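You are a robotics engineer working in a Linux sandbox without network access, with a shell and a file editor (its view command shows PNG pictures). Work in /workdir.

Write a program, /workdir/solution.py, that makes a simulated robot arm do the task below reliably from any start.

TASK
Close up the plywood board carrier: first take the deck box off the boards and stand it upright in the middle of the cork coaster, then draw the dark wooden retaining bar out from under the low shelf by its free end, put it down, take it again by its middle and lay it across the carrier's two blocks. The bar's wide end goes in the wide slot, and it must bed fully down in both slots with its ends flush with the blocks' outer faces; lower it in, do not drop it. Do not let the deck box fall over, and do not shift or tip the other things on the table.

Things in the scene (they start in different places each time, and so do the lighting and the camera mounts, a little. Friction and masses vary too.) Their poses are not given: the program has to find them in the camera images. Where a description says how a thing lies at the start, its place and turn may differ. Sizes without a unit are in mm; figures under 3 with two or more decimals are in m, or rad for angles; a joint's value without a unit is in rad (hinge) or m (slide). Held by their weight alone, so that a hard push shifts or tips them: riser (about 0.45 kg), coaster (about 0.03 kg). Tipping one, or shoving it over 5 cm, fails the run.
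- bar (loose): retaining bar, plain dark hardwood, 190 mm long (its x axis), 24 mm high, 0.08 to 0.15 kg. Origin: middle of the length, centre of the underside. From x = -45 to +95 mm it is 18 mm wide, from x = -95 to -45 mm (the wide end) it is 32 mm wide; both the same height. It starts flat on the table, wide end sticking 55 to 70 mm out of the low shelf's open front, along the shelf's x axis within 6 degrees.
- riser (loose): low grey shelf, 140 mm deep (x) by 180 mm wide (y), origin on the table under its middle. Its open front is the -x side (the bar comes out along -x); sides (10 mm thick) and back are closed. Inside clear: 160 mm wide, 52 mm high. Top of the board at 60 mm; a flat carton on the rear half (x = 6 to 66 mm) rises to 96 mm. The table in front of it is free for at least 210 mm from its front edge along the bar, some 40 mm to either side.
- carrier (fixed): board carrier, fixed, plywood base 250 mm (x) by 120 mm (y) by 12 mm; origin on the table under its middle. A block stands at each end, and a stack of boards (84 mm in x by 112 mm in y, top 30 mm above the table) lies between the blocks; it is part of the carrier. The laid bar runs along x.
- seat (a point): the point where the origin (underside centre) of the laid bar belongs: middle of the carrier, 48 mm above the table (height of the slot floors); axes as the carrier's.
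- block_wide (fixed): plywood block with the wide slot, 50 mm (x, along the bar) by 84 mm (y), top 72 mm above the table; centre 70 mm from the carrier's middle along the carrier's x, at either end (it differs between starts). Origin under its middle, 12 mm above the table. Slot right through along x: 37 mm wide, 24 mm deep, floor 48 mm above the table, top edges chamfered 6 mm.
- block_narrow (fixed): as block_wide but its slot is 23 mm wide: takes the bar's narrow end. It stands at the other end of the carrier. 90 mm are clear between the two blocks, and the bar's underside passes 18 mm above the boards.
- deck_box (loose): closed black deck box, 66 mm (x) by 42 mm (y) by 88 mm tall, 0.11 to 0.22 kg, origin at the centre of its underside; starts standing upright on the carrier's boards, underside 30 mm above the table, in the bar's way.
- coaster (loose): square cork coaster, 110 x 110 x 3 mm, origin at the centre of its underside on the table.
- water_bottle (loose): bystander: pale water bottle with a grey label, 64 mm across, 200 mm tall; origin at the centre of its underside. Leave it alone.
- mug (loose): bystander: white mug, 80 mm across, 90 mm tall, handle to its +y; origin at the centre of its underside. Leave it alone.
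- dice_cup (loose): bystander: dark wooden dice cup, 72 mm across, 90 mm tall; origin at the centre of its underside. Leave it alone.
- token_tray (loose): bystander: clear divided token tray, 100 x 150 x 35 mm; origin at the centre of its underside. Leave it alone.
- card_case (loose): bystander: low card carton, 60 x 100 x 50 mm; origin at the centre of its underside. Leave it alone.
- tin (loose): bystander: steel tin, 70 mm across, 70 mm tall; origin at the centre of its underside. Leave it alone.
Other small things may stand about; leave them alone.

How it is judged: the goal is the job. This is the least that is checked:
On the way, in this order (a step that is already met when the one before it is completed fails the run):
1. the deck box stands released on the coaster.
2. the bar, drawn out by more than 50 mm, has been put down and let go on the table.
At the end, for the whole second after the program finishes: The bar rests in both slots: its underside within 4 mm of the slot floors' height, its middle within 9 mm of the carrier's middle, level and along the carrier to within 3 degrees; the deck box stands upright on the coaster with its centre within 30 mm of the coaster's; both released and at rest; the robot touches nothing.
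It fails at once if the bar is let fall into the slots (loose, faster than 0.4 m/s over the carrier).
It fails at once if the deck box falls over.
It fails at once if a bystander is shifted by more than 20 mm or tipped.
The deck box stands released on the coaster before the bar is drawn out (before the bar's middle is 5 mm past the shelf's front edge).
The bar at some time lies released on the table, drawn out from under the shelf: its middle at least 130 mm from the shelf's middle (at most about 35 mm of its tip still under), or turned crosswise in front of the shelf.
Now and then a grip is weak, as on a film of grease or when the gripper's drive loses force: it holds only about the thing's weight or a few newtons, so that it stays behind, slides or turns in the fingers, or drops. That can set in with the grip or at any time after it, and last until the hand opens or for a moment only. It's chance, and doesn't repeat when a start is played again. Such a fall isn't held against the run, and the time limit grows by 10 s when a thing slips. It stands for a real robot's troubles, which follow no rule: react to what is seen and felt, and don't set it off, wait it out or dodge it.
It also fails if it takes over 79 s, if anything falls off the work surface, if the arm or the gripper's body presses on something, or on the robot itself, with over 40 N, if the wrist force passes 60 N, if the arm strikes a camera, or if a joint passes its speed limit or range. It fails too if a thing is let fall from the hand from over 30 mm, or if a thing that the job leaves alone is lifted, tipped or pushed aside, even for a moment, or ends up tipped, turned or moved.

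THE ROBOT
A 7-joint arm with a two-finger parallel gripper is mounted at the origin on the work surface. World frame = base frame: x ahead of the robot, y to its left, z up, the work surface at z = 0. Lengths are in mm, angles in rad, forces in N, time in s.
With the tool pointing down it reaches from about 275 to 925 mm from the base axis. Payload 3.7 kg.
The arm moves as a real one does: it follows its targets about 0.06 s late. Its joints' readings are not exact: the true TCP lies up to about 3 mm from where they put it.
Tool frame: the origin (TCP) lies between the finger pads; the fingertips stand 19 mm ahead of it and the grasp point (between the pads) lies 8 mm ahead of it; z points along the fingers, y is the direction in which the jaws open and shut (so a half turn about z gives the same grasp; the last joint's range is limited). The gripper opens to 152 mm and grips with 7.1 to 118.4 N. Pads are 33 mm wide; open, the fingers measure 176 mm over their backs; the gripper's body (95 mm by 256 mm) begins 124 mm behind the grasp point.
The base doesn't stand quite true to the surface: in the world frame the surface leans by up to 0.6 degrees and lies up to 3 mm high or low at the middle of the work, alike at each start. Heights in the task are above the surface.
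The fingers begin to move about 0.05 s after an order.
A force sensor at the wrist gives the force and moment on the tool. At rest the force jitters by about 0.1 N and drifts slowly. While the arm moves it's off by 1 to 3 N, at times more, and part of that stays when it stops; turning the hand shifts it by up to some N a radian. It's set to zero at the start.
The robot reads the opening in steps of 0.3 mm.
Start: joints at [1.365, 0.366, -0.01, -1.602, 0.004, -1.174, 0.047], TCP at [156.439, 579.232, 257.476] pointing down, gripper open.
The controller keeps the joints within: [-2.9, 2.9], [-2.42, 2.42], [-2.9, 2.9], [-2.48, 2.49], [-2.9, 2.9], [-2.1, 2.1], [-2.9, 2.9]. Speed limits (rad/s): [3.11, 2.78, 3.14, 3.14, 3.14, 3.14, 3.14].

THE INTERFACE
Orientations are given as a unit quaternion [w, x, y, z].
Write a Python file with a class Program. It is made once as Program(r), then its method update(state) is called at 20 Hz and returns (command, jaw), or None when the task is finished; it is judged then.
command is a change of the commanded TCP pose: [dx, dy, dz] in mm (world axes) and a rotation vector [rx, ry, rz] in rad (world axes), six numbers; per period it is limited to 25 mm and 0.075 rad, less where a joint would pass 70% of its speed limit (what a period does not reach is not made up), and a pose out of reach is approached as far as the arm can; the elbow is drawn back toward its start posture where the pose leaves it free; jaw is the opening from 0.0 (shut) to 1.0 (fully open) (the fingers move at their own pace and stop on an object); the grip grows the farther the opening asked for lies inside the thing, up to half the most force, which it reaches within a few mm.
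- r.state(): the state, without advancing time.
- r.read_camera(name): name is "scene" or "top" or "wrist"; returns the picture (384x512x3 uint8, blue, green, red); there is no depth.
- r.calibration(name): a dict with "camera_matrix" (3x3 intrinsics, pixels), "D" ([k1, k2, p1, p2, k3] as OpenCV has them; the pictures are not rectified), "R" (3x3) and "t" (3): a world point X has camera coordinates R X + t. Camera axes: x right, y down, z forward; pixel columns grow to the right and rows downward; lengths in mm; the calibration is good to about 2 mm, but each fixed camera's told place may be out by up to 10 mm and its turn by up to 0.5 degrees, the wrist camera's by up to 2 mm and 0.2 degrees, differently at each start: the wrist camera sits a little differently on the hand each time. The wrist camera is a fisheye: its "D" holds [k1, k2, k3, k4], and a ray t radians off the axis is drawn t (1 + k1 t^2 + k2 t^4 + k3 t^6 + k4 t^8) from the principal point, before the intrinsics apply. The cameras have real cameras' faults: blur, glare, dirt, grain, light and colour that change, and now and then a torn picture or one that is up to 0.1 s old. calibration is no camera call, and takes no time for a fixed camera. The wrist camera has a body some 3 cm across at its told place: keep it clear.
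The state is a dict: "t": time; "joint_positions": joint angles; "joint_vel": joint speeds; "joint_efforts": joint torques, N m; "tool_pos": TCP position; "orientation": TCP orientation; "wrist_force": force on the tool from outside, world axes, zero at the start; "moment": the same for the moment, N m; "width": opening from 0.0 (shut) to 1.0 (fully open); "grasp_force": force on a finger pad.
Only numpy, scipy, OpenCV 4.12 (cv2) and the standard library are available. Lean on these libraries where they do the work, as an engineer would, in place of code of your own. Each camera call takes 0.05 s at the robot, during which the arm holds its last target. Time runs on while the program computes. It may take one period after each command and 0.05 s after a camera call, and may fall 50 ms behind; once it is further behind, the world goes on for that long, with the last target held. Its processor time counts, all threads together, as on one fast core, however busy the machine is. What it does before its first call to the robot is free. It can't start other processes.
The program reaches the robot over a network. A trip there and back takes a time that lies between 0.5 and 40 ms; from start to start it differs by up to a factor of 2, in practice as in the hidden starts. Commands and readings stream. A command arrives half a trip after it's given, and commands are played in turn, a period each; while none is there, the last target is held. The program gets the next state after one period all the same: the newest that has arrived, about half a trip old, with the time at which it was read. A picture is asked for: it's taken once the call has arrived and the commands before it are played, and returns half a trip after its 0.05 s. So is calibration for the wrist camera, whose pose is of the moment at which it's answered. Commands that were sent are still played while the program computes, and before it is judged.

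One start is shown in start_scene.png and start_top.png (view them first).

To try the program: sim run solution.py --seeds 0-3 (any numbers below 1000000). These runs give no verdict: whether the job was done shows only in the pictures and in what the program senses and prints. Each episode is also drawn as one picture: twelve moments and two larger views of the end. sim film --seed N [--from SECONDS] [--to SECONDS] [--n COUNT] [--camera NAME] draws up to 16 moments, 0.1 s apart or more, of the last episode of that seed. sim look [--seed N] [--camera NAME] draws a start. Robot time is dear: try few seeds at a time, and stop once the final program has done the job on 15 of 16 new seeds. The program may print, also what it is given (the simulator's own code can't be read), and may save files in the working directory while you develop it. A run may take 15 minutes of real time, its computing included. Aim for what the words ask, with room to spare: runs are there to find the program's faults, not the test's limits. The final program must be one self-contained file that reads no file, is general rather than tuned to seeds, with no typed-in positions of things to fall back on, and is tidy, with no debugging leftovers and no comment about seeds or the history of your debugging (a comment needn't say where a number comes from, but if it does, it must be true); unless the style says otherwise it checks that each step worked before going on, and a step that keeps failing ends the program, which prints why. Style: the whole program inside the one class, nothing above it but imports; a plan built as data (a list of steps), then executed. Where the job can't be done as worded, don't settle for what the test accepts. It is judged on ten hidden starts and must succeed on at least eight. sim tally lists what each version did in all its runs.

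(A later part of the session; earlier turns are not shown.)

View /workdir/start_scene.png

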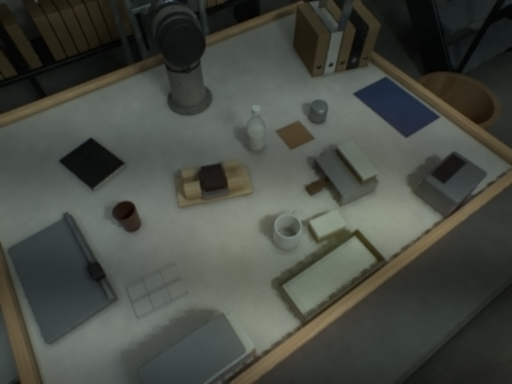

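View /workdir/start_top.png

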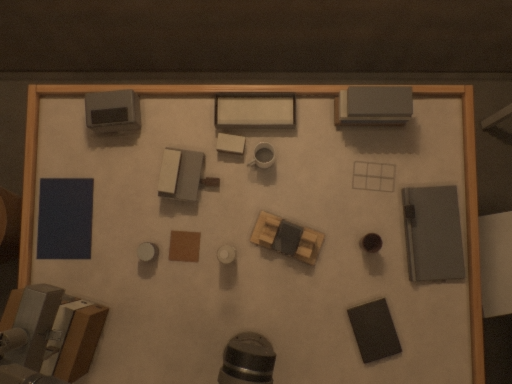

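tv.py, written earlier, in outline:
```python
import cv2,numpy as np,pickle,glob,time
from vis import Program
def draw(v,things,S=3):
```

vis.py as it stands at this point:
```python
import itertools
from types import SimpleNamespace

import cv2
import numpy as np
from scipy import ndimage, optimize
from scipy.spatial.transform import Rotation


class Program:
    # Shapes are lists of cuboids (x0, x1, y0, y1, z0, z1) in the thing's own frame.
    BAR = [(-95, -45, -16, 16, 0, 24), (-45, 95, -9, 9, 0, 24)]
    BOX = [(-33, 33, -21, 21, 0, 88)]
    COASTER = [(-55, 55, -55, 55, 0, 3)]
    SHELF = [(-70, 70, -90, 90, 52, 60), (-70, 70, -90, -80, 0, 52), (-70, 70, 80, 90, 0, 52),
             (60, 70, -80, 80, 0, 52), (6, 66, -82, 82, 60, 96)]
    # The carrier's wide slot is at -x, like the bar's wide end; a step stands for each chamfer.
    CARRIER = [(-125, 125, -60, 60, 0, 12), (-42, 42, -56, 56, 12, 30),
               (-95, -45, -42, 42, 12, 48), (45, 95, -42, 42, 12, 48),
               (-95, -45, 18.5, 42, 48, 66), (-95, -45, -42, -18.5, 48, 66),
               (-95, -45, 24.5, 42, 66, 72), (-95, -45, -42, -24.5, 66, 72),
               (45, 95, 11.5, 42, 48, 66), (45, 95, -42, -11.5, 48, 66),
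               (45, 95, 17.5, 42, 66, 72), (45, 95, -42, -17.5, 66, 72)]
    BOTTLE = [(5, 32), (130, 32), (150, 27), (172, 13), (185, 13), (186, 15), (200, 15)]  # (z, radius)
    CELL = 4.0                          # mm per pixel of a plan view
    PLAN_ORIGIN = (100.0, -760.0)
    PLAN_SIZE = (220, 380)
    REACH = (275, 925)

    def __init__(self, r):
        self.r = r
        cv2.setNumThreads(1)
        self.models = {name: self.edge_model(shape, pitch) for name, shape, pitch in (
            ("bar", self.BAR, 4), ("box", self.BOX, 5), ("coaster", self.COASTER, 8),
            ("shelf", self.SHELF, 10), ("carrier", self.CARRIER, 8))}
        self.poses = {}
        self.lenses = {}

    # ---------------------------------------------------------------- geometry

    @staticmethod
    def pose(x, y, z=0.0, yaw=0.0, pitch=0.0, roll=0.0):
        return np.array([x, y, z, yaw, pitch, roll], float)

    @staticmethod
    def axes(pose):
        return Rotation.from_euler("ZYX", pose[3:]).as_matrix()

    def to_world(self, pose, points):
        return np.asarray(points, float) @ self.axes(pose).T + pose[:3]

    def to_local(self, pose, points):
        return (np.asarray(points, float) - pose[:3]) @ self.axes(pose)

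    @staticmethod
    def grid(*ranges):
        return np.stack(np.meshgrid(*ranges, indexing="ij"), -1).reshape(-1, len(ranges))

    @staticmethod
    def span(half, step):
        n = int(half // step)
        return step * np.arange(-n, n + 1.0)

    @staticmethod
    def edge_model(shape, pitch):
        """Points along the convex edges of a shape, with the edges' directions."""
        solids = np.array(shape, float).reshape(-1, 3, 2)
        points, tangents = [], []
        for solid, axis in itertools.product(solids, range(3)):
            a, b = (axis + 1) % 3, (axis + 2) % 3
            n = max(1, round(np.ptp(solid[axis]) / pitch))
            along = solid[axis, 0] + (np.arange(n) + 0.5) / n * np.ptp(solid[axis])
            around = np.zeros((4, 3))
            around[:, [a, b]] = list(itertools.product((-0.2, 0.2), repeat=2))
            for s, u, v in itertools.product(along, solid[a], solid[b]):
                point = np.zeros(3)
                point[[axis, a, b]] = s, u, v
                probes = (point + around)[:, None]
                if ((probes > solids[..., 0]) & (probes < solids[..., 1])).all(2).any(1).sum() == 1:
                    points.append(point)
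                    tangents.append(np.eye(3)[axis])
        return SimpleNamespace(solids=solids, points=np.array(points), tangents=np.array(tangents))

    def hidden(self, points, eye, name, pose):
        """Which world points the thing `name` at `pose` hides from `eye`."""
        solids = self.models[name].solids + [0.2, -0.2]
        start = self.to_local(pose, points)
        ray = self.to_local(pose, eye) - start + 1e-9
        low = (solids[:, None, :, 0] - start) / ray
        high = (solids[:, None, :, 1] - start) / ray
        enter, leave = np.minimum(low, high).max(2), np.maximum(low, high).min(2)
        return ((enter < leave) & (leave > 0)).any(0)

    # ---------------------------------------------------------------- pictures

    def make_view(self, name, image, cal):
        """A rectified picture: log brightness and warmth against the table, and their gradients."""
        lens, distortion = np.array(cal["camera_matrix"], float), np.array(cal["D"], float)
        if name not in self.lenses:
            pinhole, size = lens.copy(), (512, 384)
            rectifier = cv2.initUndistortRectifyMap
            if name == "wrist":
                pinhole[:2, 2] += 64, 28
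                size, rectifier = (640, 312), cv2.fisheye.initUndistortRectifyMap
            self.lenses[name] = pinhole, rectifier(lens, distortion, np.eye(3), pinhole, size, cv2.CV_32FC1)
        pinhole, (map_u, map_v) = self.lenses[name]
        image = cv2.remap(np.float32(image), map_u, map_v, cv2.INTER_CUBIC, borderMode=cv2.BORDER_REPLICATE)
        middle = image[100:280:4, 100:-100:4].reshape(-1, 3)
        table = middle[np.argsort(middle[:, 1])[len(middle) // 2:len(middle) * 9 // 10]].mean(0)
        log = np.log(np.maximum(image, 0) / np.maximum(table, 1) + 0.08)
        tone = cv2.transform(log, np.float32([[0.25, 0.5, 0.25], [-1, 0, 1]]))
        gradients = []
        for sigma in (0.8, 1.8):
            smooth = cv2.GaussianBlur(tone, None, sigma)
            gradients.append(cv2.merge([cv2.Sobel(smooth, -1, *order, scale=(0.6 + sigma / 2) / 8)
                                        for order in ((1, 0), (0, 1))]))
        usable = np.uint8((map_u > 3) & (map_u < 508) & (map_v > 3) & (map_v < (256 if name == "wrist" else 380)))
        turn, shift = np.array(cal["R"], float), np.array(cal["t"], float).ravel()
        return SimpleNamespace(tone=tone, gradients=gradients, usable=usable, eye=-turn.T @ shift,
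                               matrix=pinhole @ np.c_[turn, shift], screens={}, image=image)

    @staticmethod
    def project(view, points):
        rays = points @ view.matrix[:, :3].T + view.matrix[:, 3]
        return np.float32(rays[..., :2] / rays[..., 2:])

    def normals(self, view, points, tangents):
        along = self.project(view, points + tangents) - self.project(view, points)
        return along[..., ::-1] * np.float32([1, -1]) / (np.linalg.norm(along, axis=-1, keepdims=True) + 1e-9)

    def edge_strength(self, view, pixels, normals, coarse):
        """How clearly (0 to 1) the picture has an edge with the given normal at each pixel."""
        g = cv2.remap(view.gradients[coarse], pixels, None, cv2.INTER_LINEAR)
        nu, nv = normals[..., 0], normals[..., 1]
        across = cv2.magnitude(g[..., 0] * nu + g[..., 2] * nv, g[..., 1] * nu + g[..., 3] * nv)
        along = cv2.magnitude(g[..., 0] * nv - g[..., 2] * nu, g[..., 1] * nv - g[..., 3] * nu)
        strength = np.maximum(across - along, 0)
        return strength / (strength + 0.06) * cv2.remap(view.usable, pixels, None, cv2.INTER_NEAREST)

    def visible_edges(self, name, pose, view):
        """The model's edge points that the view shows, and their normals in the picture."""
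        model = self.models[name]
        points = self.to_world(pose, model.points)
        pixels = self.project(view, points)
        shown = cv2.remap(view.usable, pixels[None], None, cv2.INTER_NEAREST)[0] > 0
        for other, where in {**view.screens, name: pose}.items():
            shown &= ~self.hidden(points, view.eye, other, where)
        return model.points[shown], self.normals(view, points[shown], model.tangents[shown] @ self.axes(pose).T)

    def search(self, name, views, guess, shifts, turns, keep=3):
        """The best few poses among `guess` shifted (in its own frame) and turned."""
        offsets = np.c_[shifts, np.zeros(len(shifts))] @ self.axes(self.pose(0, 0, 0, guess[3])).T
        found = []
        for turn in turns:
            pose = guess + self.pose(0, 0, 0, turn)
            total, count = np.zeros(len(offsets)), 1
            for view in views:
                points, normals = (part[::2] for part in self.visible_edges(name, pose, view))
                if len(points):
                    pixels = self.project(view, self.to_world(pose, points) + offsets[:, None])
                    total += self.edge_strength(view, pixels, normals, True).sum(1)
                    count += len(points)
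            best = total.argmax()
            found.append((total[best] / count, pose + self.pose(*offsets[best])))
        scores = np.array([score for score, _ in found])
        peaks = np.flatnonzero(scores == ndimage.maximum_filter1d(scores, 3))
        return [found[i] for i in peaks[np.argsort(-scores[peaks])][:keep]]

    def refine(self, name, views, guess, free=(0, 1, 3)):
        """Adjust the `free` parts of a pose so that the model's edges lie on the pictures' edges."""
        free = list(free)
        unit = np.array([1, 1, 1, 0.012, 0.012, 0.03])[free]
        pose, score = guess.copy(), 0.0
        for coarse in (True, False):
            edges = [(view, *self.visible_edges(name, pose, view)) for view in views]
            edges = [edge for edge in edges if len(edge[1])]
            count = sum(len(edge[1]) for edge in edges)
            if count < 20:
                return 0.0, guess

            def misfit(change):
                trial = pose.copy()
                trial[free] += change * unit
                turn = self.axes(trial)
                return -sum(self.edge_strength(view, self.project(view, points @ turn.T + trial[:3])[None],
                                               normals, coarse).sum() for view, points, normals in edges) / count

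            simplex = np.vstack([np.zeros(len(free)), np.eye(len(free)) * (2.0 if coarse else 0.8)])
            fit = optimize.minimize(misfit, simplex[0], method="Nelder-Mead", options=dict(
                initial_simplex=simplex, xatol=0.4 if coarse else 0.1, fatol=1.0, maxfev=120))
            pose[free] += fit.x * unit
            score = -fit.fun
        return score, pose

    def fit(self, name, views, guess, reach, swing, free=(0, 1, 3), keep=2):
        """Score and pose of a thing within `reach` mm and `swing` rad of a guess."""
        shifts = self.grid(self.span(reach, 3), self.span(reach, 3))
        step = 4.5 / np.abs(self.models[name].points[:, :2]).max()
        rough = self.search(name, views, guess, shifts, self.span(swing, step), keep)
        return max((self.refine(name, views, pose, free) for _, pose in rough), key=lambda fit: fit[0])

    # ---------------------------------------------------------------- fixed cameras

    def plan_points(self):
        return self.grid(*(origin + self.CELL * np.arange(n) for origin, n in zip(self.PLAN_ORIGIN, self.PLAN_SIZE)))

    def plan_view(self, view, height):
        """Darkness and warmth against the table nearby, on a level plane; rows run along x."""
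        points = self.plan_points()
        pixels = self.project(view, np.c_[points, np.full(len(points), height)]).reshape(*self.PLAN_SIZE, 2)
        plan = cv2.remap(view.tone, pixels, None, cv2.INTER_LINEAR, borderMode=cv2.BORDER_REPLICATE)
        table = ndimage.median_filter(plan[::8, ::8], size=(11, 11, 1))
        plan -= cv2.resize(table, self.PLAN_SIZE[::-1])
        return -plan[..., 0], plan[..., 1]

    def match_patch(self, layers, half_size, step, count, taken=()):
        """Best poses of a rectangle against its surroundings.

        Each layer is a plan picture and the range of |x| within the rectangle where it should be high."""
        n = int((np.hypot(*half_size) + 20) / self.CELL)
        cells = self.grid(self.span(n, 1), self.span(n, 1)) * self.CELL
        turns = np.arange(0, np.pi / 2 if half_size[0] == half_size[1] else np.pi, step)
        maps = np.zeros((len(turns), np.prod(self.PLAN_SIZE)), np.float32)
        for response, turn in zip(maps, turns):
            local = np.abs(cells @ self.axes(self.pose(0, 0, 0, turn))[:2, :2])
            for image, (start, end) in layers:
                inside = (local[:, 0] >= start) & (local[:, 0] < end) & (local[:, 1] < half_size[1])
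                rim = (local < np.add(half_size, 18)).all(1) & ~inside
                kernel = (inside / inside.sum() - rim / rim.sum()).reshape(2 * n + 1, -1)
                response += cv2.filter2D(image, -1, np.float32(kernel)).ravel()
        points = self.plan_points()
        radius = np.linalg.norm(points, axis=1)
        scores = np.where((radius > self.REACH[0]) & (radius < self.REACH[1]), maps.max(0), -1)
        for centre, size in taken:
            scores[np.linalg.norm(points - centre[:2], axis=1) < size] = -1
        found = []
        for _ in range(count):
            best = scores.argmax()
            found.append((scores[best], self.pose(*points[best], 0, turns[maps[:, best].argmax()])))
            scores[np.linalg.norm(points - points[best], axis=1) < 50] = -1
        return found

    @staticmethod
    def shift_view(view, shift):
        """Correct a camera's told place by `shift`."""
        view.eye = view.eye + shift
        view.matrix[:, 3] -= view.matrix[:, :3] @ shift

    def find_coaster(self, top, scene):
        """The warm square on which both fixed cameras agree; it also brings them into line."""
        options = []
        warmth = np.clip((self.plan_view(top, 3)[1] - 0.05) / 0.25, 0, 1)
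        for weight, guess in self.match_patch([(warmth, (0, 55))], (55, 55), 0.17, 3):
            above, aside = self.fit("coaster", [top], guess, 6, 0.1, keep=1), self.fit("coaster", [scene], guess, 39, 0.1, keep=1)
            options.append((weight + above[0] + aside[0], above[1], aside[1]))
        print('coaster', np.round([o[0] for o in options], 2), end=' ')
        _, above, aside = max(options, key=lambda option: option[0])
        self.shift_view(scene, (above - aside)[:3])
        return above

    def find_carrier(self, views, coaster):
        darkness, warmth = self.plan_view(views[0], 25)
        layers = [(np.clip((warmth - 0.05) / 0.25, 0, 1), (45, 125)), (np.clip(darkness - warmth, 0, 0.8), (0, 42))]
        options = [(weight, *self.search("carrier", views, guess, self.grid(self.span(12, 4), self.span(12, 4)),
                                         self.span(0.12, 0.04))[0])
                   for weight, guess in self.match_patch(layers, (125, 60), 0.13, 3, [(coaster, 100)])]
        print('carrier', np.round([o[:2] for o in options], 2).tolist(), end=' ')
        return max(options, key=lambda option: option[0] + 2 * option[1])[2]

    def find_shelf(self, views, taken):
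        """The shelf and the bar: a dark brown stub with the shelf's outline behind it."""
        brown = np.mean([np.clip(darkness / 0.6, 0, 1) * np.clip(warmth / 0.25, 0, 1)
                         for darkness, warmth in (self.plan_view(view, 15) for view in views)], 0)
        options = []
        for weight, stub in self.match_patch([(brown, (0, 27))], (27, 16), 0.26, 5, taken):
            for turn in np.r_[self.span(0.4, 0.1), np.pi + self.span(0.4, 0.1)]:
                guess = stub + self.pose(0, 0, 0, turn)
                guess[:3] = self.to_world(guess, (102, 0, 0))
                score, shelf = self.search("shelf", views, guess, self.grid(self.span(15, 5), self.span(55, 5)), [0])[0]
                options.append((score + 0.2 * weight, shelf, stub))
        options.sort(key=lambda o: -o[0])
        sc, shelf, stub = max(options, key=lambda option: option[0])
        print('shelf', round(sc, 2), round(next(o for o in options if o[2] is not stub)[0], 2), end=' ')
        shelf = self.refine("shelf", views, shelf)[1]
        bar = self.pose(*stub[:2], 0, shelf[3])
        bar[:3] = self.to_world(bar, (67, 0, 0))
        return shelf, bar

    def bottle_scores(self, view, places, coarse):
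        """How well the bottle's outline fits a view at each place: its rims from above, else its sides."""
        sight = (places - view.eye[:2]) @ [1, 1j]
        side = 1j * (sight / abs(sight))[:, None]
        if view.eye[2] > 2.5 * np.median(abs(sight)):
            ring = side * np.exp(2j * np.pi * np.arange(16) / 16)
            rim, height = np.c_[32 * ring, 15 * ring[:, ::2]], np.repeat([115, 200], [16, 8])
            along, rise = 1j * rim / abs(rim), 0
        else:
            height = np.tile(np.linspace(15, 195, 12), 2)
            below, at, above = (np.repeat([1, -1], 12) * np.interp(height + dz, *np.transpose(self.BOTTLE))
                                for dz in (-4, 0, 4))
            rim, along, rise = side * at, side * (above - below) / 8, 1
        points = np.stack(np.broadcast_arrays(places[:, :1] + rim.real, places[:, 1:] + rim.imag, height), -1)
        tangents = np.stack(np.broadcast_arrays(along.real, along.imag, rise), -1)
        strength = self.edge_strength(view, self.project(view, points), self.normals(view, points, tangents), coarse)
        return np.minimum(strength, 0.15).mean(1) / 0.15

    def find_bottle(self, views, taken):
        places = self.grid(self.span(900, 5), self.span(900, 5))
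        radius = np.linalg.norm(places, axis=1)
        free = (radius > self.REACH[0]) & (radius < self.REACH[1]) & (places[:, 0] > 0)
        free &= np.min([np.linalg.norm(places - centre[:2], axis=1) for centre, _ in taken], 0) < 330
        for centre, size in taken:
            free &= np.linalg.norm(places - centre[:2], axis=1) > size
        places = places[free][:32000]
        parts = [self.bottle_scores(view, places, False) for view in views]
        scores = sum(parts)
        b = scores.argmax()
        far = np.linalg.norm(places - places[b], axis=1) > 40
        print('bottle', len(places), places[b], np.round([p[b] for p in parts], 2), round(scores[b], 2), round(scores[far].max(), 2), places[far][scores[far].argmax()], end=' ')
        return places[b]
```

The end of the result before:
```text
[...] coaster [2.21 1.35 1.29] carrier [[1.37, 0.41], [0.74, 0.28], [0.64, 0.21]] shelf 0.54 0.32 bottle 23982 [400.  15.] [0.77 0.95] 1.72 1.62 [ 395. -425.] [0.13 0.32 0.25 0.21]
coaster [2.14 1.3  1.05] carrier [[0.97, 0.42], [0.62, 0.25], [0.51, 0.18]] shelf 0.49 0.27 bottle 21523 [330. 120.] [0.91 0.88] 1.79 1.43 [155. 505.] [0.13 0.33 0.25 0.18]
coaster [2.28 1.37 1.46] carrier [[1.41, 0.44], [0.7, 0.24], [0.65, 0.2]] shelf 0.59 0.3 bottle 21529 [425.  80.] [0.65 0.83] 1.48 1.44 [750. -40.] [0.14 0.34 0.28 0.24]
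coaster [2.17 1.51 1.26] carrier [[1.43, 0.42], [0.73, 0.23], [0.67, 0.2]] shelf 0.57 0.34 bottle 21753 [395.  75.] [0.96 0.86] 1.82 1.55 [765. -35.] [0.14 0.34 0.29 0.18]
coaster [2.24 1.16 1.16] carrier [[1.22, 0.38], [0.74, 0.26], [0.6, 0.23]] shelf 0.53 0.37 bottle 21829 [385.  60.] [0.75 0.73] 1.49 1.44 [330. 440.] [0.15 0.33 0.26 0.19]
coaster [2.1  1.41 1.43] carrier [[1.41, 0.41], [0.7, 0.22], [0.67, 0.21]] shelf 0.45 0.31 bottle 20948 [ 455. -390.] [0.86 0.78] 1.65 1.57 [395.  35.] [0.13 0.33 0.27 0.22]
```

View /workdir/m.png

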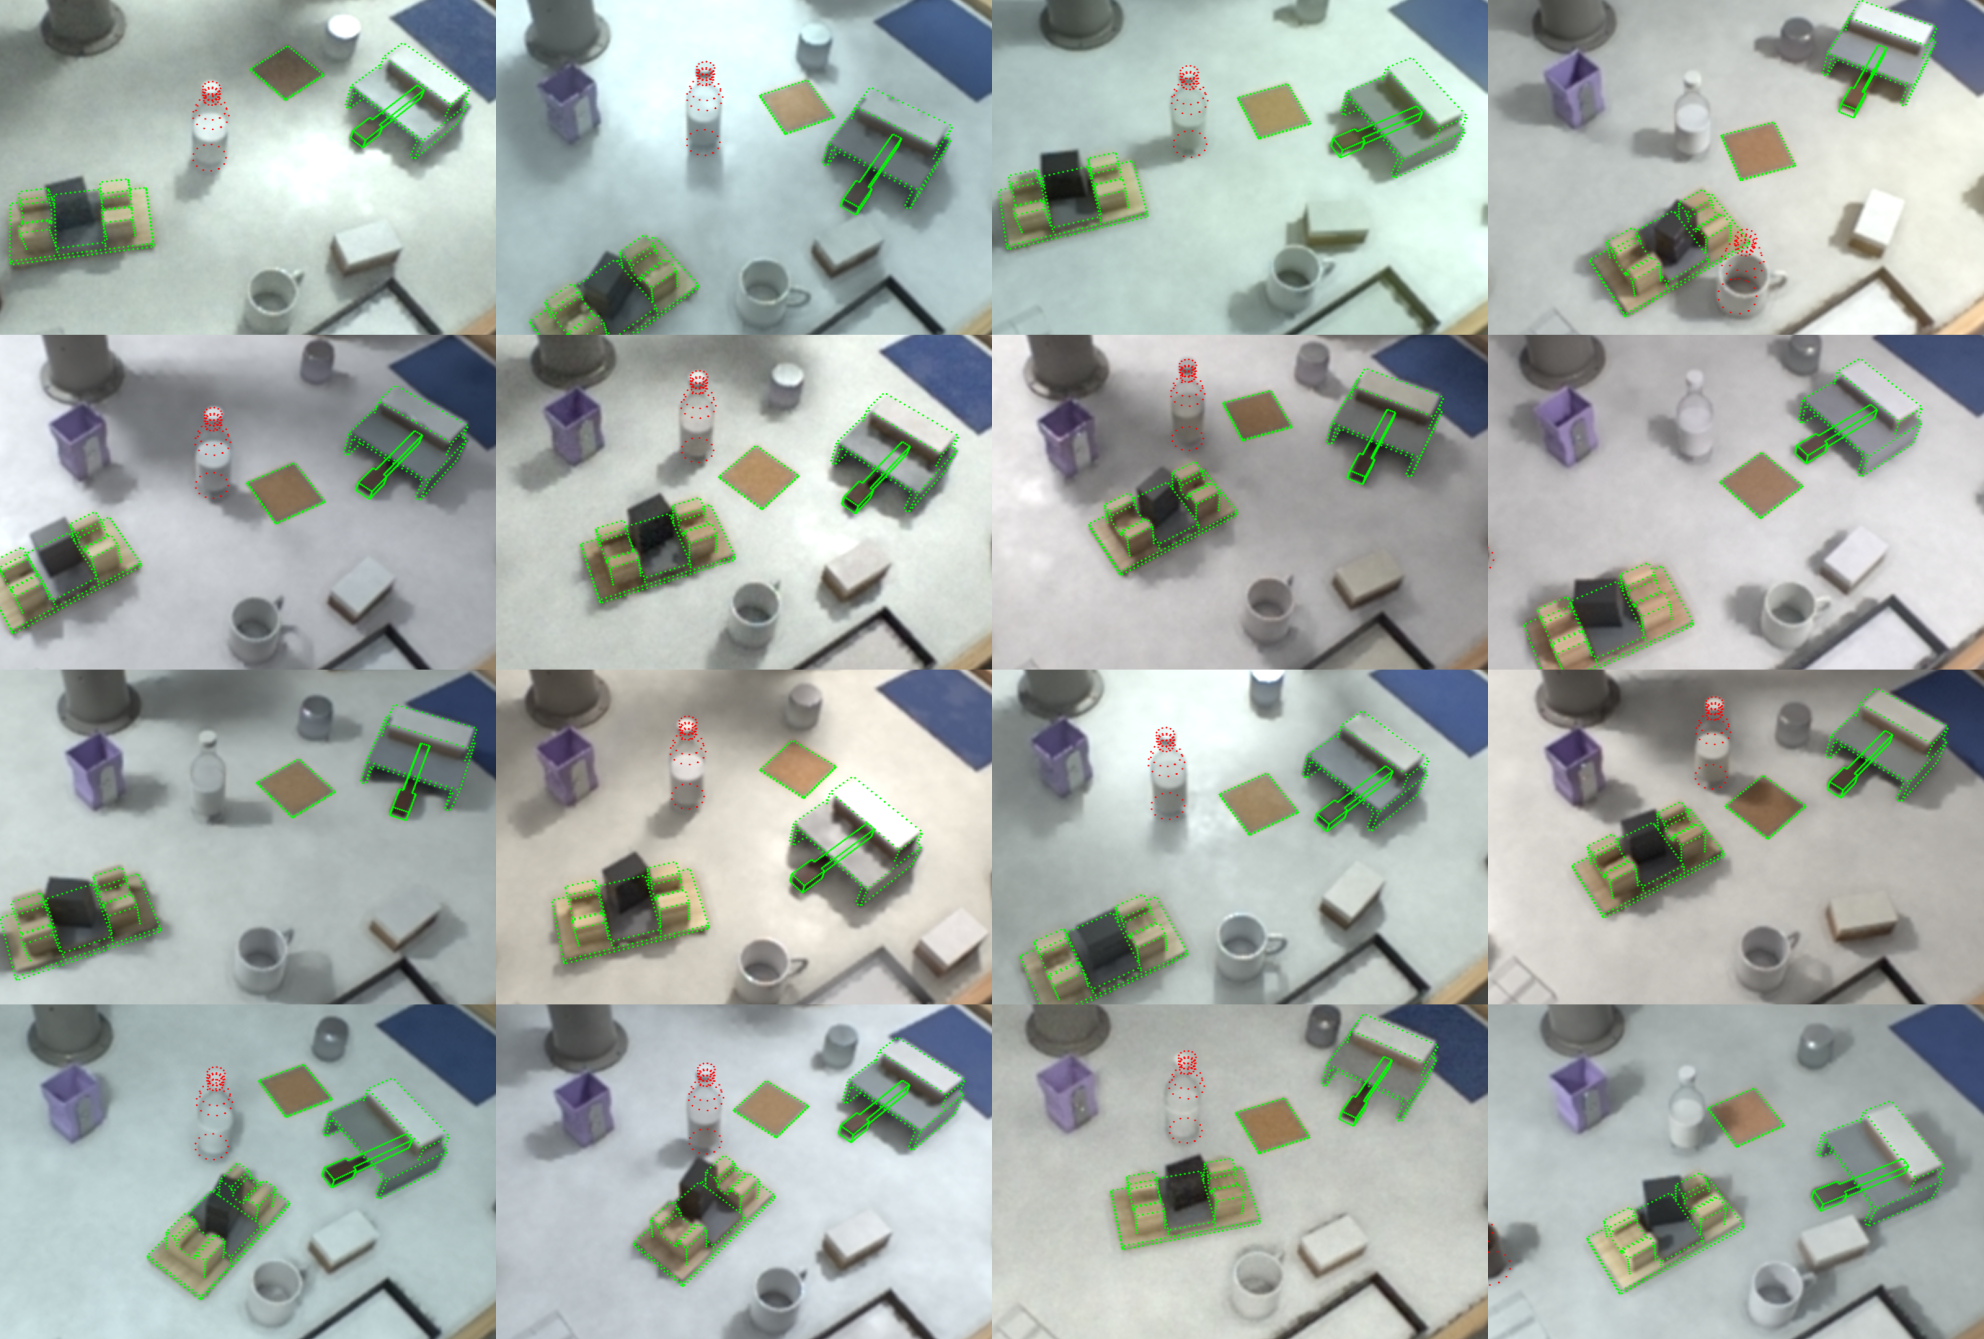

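```bash
cd /workdir; python3 - <<'E'
s=open('vis.py').read()
i=s.index('    def bottle_scores(')
s=s[:i]+'''    def bottle_outline(self, view, places, grow, steep):
        """How well the bottle's outline, widened by `grow`, fits a view at each place.

        From above the outline is the rims of body and cap, from the side it is the flanks."""
        sight = (places - view.eye[:2]) @ [1, 1j]
        side = 1j * (sight / abs(sight))[:, None]
        if steep:
            ring = side * np.exp(2j * np.pi * np.arange(16) / 16)
            rim, height = np.c_[(31 + grow) * ring, 14 * ring[:, ::2]], np.repeat([115, 200], [16, 8])
            along, rise = 1j * rim / abs(rim), 0
        else:
            height = np.tile([25, 45, 65, 85, 105, 125, 140, 152, 164, 180, 190, 198], 2)
            below, at, above = (np.repeat([1, -1], 12) * (np.interp(height + dz, *np.transpose(self.BOTTLE)) + grow)
                                for dz in (-4, 0, 4))
            rim, along, rise = side * at, side * (above - below) / 8, 1
        points = np.stack(np.broadcast_arrays(places[:, :1] + rim.real, places[:, 1:] + rim.imag, height), -1)
        tangents = np.stack(np.broadcast_arrays(along.real, along.imag, rise), -1)
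        strength = self.edge_strength(view, self.project(view, points), self.normals(view, points, tangents), False)
        return np.minimum(strength / 0.2, 1).mean(1)

    def find_bottle(self, views, taken):
        """The pale thing with the bottle's outline in both fixed cameras and no edges just outside it."""
        places = self.plan_points()
        radius = np.linalg.norm(places, axis=1)
        darkness = cv2.blur(self.plan_view(views[0], 115)[0], (11, 11)).ravel()
        distances = np.array([np.linalg.norm(places - centre[:2], axis=1) - size for centre, size in taken]).min(0)
        free = (radius > self.REACH[0]) & (radius < self.REACH[1]) & (distances > 0) & (distances < 250) & (darkness < 0.3)
        scores = np.zeros(self.PLAN_SIZE, np.float32)
        for view, steep in zip(views, (True, False)):
            fits = np.zeros(len(places), np.float32)
            for part in np.array_split(np.flatnonzero(free), 3):
                fits[part] = (self.bottle_outline(view, places[part], 0, steep)
                              - 0.6 * self.bottle_outline(view, places[part], 13, steep))
            scores += cv2.GaussianBlur(cv2.dilate(fits.reshape(self.PLAN_SIZE), np.ones((3, 3))), None, 0.8)
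        scores = scores.ravel()
        b = scores.argmax()
        far = np.linalg.norm(places - places[b], axis=1) > 40
        print('bottle', free.sum(), places[b], round(scores[b], 2), round(scores[far].max(), 2), places[far][scores[far].argmax()], end=' ')
        return places[b]
'''
s=s.replace("[(5, 32), (130, 32), (150, 27), (172, 13), (185, 13), (186, 15), (200, 15)]","[(0, 31), (128, 31), (148, 25), (168, 13), (200, 13)]")
open('vis.py','w').write(s)
E
OMP_NUM_THREADS=1 python3 tv.py | sed 's/.*bottle//'
```

```text
 36796 [456.  32.] 1.21 0.97 [216. 572.] [0.14 0.32 0.25 0.58]
 37220 [404.  84.] 1.25 0.88 [ 660. -308.] [0.12 0.3  0.25 0.51]
 33195 [436.  12.] 1.21 0.9 [292. 420.] [0.13 0.34 0.26 0.46]
 35905 [436.  12.] 1.22 1.01 [240. 652.] [0.14 0.32 0.26 0.5 ]
 37870 [408.  68.] 1.33 1.03 [276. 424.] [0.13 0.33 0.26 0.51]
 31588 [368.  76.] 1.3 0.83 [348. 304.] [0.13 0.32 0.26 0.42]
 32477 [312.  96.] 1.52 0.97 [232. 596.] [0.13 0.32 0.27 0.44]
 34780 [380.  76.] 1.17 0.78 [ 464. -560.] [0.13 0.33 0.26 0.54]
 37597 [384.  40.] 1.13 0.99 [244. 656.] [0.13 0.35 0.29 0.58]
 35278 [392.  60.] 1.18 0.81 [240. 544.] [0.14 0.34 0.28 0.51]
 36410 [400.  16.] 1.28 0.92 [276. 352.] [0.13 0.33 0.25 0.59]
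 34034 [332. 120.] 1.27 0.97 [188. 568.] [0.13 0.31 0.29 0.53]
 30358 [432.  80.] 1.1 0.82 [356. 436.] [0.14 0.35 0.3  0.48]
 31921 [396.  72.] 1.44 0.99 [216. 580.] [0.14 0.32 0.26 0.44]
 31175 [380.  52.] 1.03 1.02 [196. 580.] [0.15 0.34 0.26 0.43]
 31312 [396.  36.] 1.26 0.8 [824.  12.] [0.13 0.33 0.26 0.44]
```

```bash
cd /workdir; cat > tw.py <<'E'
from tv import *
o=[]
for f in sorted(glob.glob('data/p1*')):
    d=pickle.load(open(f,'rb'))
    top,sc=V=[P.make_view(n,np.mean(d[n],0),d['c'+n]) for n in('top','scene')]
    co=P.find_coaster(*V);ca=P.find_carrier(V,co);sh,bar=P.find_shelf(V,[(ca,130),(co,70)]);print()
    W=[P.make_view('wrist',w[0],w[1]) for w in d['w']]
    t=time.process_time()
    s,c=P.fit('carrier',W[1:3],ca,33,0.08,keep=1); print('carrier',s,c-ca,time.process_time()-t)
    s,b=P.fit('box',W[1:3],c+P.pose(0,0,30),36,1.6,keep=3); print('box',s,P.to_local(c,b[:3]),b[3]-c[3],time.process_time()-t)
    for w in W: w.screens={'box':b}
    h=[P.refine('carrier',W[1:3],c+P.pose(0,0,0,k),(0,1,2,3)) for k in (0,np.pi)]; print(h)
    c=max(h,key=lambda x:x[0])[1]
    for w in W[1:]: print('  single',[round(P.refine('carrier',[w],c+P.pose(0,0,0,k))[0],3) for k in (0,np.pi)],P.refine('carrier',[w],c)[1])
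    s,sh2=P.fit('shelf',W[:2],sh,33,0.1,keep=1); print('shelf',s,sh2-sh)
    for w in W: w.screens={'box':b,'shelf':sh2}
    bar=bar+sh2-sh
    s,bar=P.fit('bar',W[:2],bar,15,0.15); print('bar',s,P.to_local(sh2,bar[:3]),bar[3]-sh2[3])
    s,co2=P.fit('coaster',W[:2],co,33,0.1,keep=1); print('coaster',s,co2-co,time.process_time()-t)
    o.append(np.hstack([draw(w,dict(carrier=c,box=b,shelf=sh2,bar=bar,coaster=co2),2)[:,200:1200] for w in W[1:3]]))
cv2.imwrite('m.png',np.vstack([x[:480] for x in o]))
E
OMP_NUM_THREADS=1 python3 tw.py
```

View /workdir/m.png

```text
coaster [2.28 1.37 1.46] carrier [[1.41, 0.44], [0.7, 0.24], [0.65, 0.2]] shelf 0.59 0.3 
carrier 0.38534310460090637 [ 3.   -7.64  0.    0.03  0.    0.  ] 0.06623958100000005
box 0.4564160108566284 [ 6.62 -0.74 30.  ] 0.22184485713017676 0.18474448199999993
[(np.float64(0.41099318861961365), array([590.85, -26.67,  -0.38,   1.85,   0.  ,   0.  ])), (np.float64(0.4586414396762848), array([590.84, -26.91,  -0.13,   4.99,   0.  ,   0.  ]))]
  single [np.float64(0.465), np.float64(0.41)] [591.36 -26.94  -0.13   4.99   0.     0.  ]
  single [np.float64(0.468), np.float64(0.431)] [590.15 -27.01  -0.13   4.99   0.     0.  ]
  single [np.float64(0.497), np.float64(0.446)] [590.6  -26.81  -0.13   4.99   0.     0.  ]
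shelf 0.44877368211746216 [ 1.55 -5.93  0.    0.02  0.    0.  ]
bar 0.6121363639831543 [-37.51 -13.56   0.  ] -0.02984266033506433
coaster 0.6428759098052979 [ 2.65 -6.83  0.   -0.    0.    0.  ] 0.35272726199999993
coaster [2.17 1.51 1.26] carrier [[1.43, 0.42], [0.73, 0.23], [0.67, 0.2]] shelf 0.57 0.34 
carrier 0.4204692542552948 [-13.96 -11.49   0.     0.     0.     0.  ] 0.06631984099999988
box 0.543463945388794 [ 4.37 19.14 30.  ] 0.2322674380442311 0.18133900999999986
[(np.float64(0.46103233098983765), array([537.9 , -38.39,  -0.99,   1.82,   0.  ,   0.  ])), (np.float64(0.4144812822341919), array([537.77, -38.45,  -0.75,   4.96,   0.  ,   0.  ]))]
  single [np.float64(0.432), np.float64(0.376)] [538.12 -38.34  -0.99   1.82   0.     0.  ]
  single [np.float64(0.499), np.float64(0.456)] [537.52 -38.3   -0.99   1.82   0.     0.  ]
  single [np.float64(0.494), np.float64(0.451)] [537.26 -38.13  -0.99   1.82   0.     0.  ]
shelf 0.4721975326538086 [-6.37 -9.99  0.   -0.02  0.    0.  ]
bar 0.5253951549530029 [-53.44  20.2    0.  ] -0.07204707209967376
coaster 0.7122313976287842 [-10.66 -11.03   0.    -0.     0.     0.  ] 0.3438771049999998
coaster [2.24 1.16 1.16] carrier [[1.22, 0.38], [0.74, 0.26], [0.6, 0.23]] shelf 0.53 0.37 
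carrier 0.3973492681980133 [ 0.51 -9.5   0.    0.01  0.    0.  ] 0.06530540000000018
box 0.49406102299690247 [ 5.68  2.19 30.  ] 0.17340492686080822 0.18190362999999987
[(np.float64(0.41960227489471436), array([536.2 , -51.09,  -1.52,   1.22,   0.  ,   0.  ])), (np.float64(0.45633789896965027), array([536.18, -51.17,  -0.73,   4.37,   0.  ,   0.  ]))]
  single [np.float64(0.47), np.float64(0.437)] [536.47 -51.32  -0.73   4.37   0.     0.  ]
  single [np.float64(0.451), np.float64(0.411)] [535.6  -51.04  -0.73   4.36   0.     0.  ]
  single [np.float64(0.415), np.float64(0.345)] [535.71 -50.89  -0.73   4.36   0.     0.  ]
shelf 0.40941953659057617 [  5.17 -10.23   0.    -0.02   0.     0.  ]
bar 0.5698628425598145 [-36.68   1.68   0.  ] 0.04069495664171874
coaster 0.6709801554679871 [ 5.01 -9.75  0.    0.01  0.    0.  ] 0.3391888120000002
coaster [2.1  1.41 1.43] carrier [[1.41, 0.41], [0.7, 0.22], [0.67, 0.21]] shelf 0.45 0.31 
carrier 0.4751714766025543 [-3.51 -9.49  0.    0.04  0.    0.  ] 0.05973950499999958
box 0.5498227477073669 [ 6.26 17.19 30.  ] -0.40352093246133025 0.17576533500000036
[(np.float64(0.5121152400970459), array([ 548.49, -109.67,   -0.3 ,    1.6 ,    0.  ,    0.  ])), (np.float64(0.44443732500076294), array([ 548.31, -109.71,    0.57,    4.75,    0.  ,    0.  ]))]
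  single [np.float64(0.538), np.float64(0.465)] [ 548.56 -109.88   -0.3     1.6     0.      0.  ]
  single [np.float64(0.487), np.float64(0.436)] [ 548.37 -109.48   -0.3     1.6     0.      0.  ]
  single [np.float64(0.473), np.float64(0.434)] [ 548.03 -109.38   -0.3     1.61    0.      0.  ]
shelf 0.3806876540184021 [-9.98 -7.3   0.   -0.01  0.    0.  ]
bar 0.5701489448547363 [-39.29 -25.25   0.  ] -0.06183413396073156
coaster 0.5923162698745728 [-3.38 -9.26  0.   -0.01  0.    0.  ] 0.33481547800000033
```

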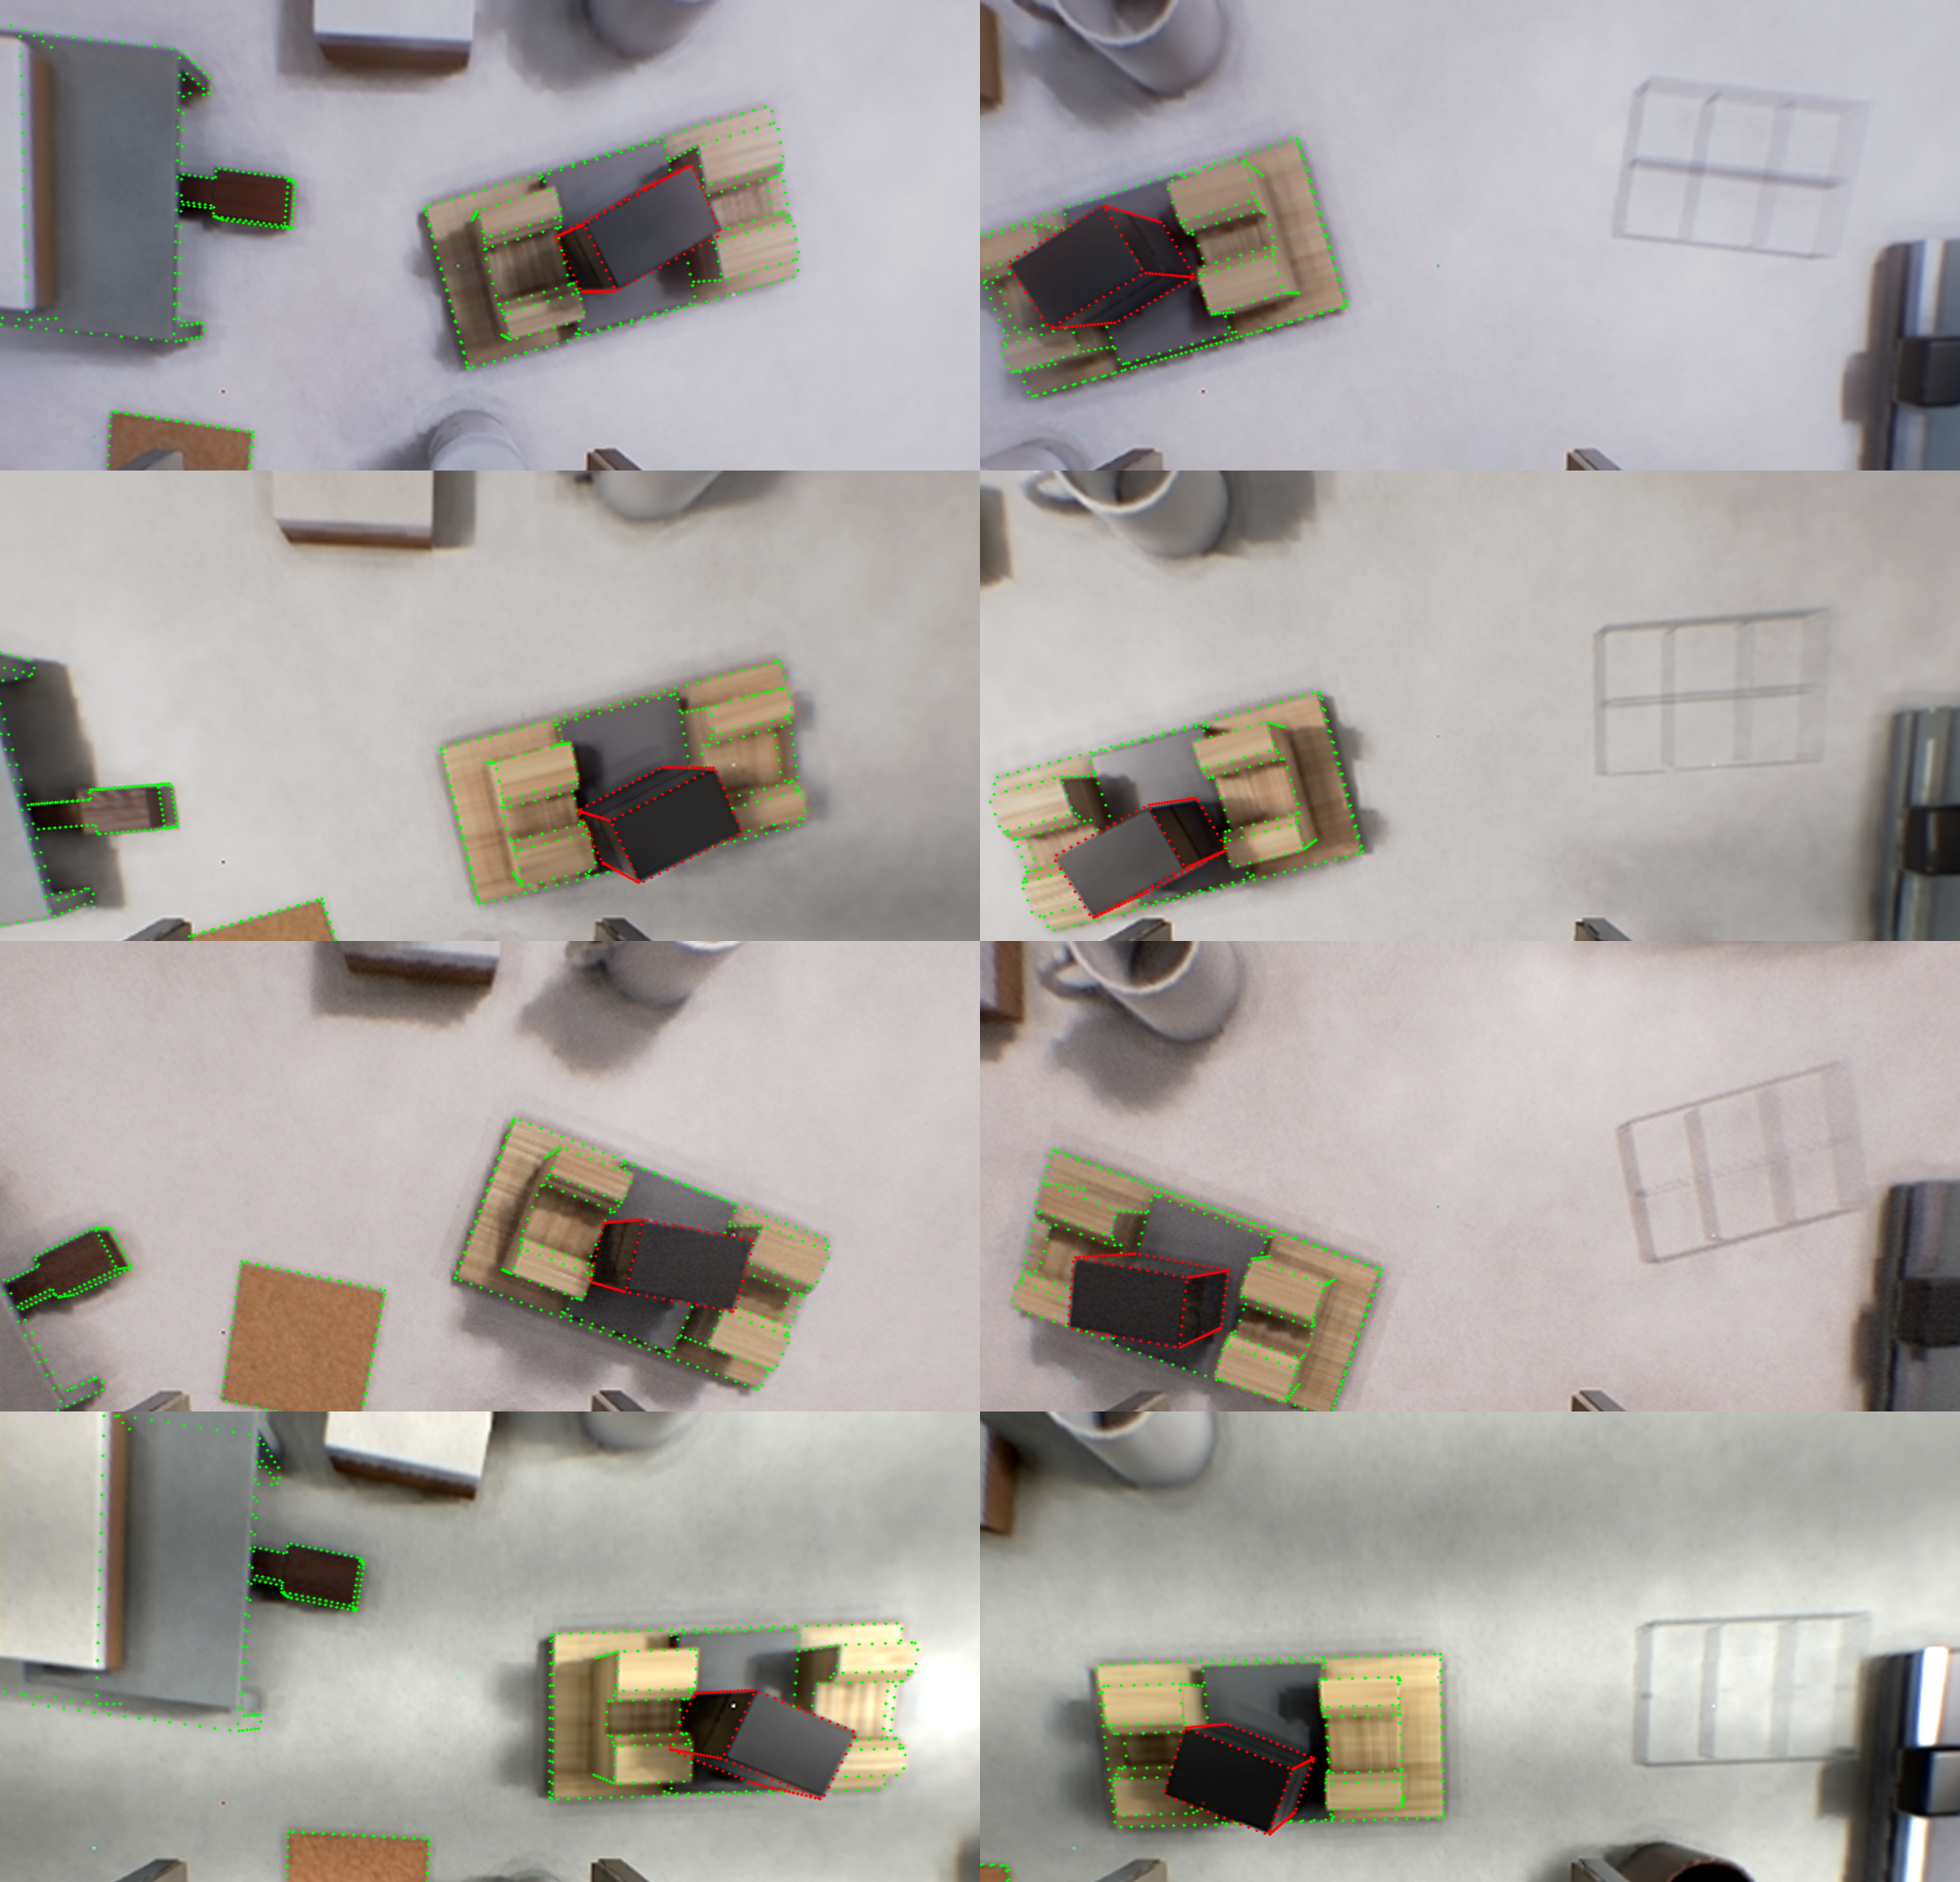

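```bash
cd /workdir; cat > tw2.py <<'E'
from tv import *
o=[]
for f in sorted(glob.glob('data/p1*')):
    d=pickle.load(open(f,'rb'))
    top,sc=V=[P.make_view(n,np.mean(d[n],0),d['c'+n]) for n in('top','scene')]
    P.models['shelf']=P.edge_model(P.SHELF,10)
    co=P.find_coaster(*V);ca=P.find_carrier(V,co);sh,bar=P.find_shelf(V,[(ca,130),(co,70)]);print()
    W=[P.make_view('wrist',w[0],w[1]) for w in d['w']]
    res=[]
    for hy in (70,74,78,82,86,90):
      P.models['shelf']=P.edge_model(P.SHELF[:-1]+[(6,66,-hy,hy,60,96)],5)
      res.append(P.fit('shelf',W[:2],sh,33,0.1,keep=1)+(hy,))
    print([round(r[0],3) for r in res]); s,sh2,hy=max(res,key=lambda r:r[0]);P.models['shelf']=P.edge_model(P.SHELF[:-1]+[(6,66,-hy,hy,60,96)],10)
    for w in W: w.screens={'shelf':sh2}
    bar=bar+sh2-sh
    s,bar=P.fit('bar',W[:2],bar,15,0.15); print('bar',s,P.to_local(sh2,bar[:3]),bar[3]-sh2[3])
    row=[]
    for w in W[:2]:
        u=P.project(w,P.to_world(sh2,[[-40,0,40]]))[0]
        im=draw(w,dict(shelf=sh2,bar=bar),4); row.append(cv2.getRectSubPix(im,(900,760),(float(u[0]*4),float(u[1]*4))))
    o.append(np.hstack(row))
cv2.imwrite('m.png',cv2.resize(np.vstack([np.hstack(o[:2]),np.hstack(o[2:])]),None,fx=.55,fy=.55,interpolation=cv2.INTER_AREA))
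E
OMP_NUM_THREADS=1 python3 tw2.py
```

View /workdir/m.png

```text
coaster [2.28 1.37 1.46] carrier [[1.41, 0.44], [0.7, 0.24], [0.65, 0.2]] shelf 0.59 0.3 
[np.float64(0.43), np.float64(0.496), np.float64(0.49), np.float64(0.442), np.float64(0.432), np.float64(0.424)]
bar 0.6283586621284485 [-37.62 -13.14   0.  ] -0.0305272683697273
coaster [2.17 1.51 1.26] carrier [[1.43, 0.42], [0.73, 0.23], [0.67, 0.2]] shelf 0.57 0.34 
[np.float64(0.456), np.float64(0.504), np.float64(0.484), np.float64(0.475), np.float64(0.465), np.float64(0.439)]
bar 0.5260870456695557 [-53.12  20.11   0.  ] -0.07630316820025773
coaster [2.24 1.16 1.16] carrier [[1.22, 0.38], [0.74, 0.26], [0.6, 0.23]] shelf 0.53 0.37 
[np.float64(0.376), np.float64(0.427), np.float64(0.42), np.float64(0.398), np.float64(0.395), np.float64(0.381)]
bar 0.5693491101264954 [-36.5    1.74   0.  ] 0.040805164033573815
coaster [2.1  1.41 1.43] carrier [[1.41, 0.41], [0.7, 0.22], [0.67, 0.21]] shelf 0.45 0.31 
[np.float64(0.431), np.float64(0.49), np.float64(0.479), np.float64(0.408), np.float64(0.397), np.float64(0.405)]
bar 0.570927619934082 [-39.41 -10.5    0.  ] -0.0686688443533836
```

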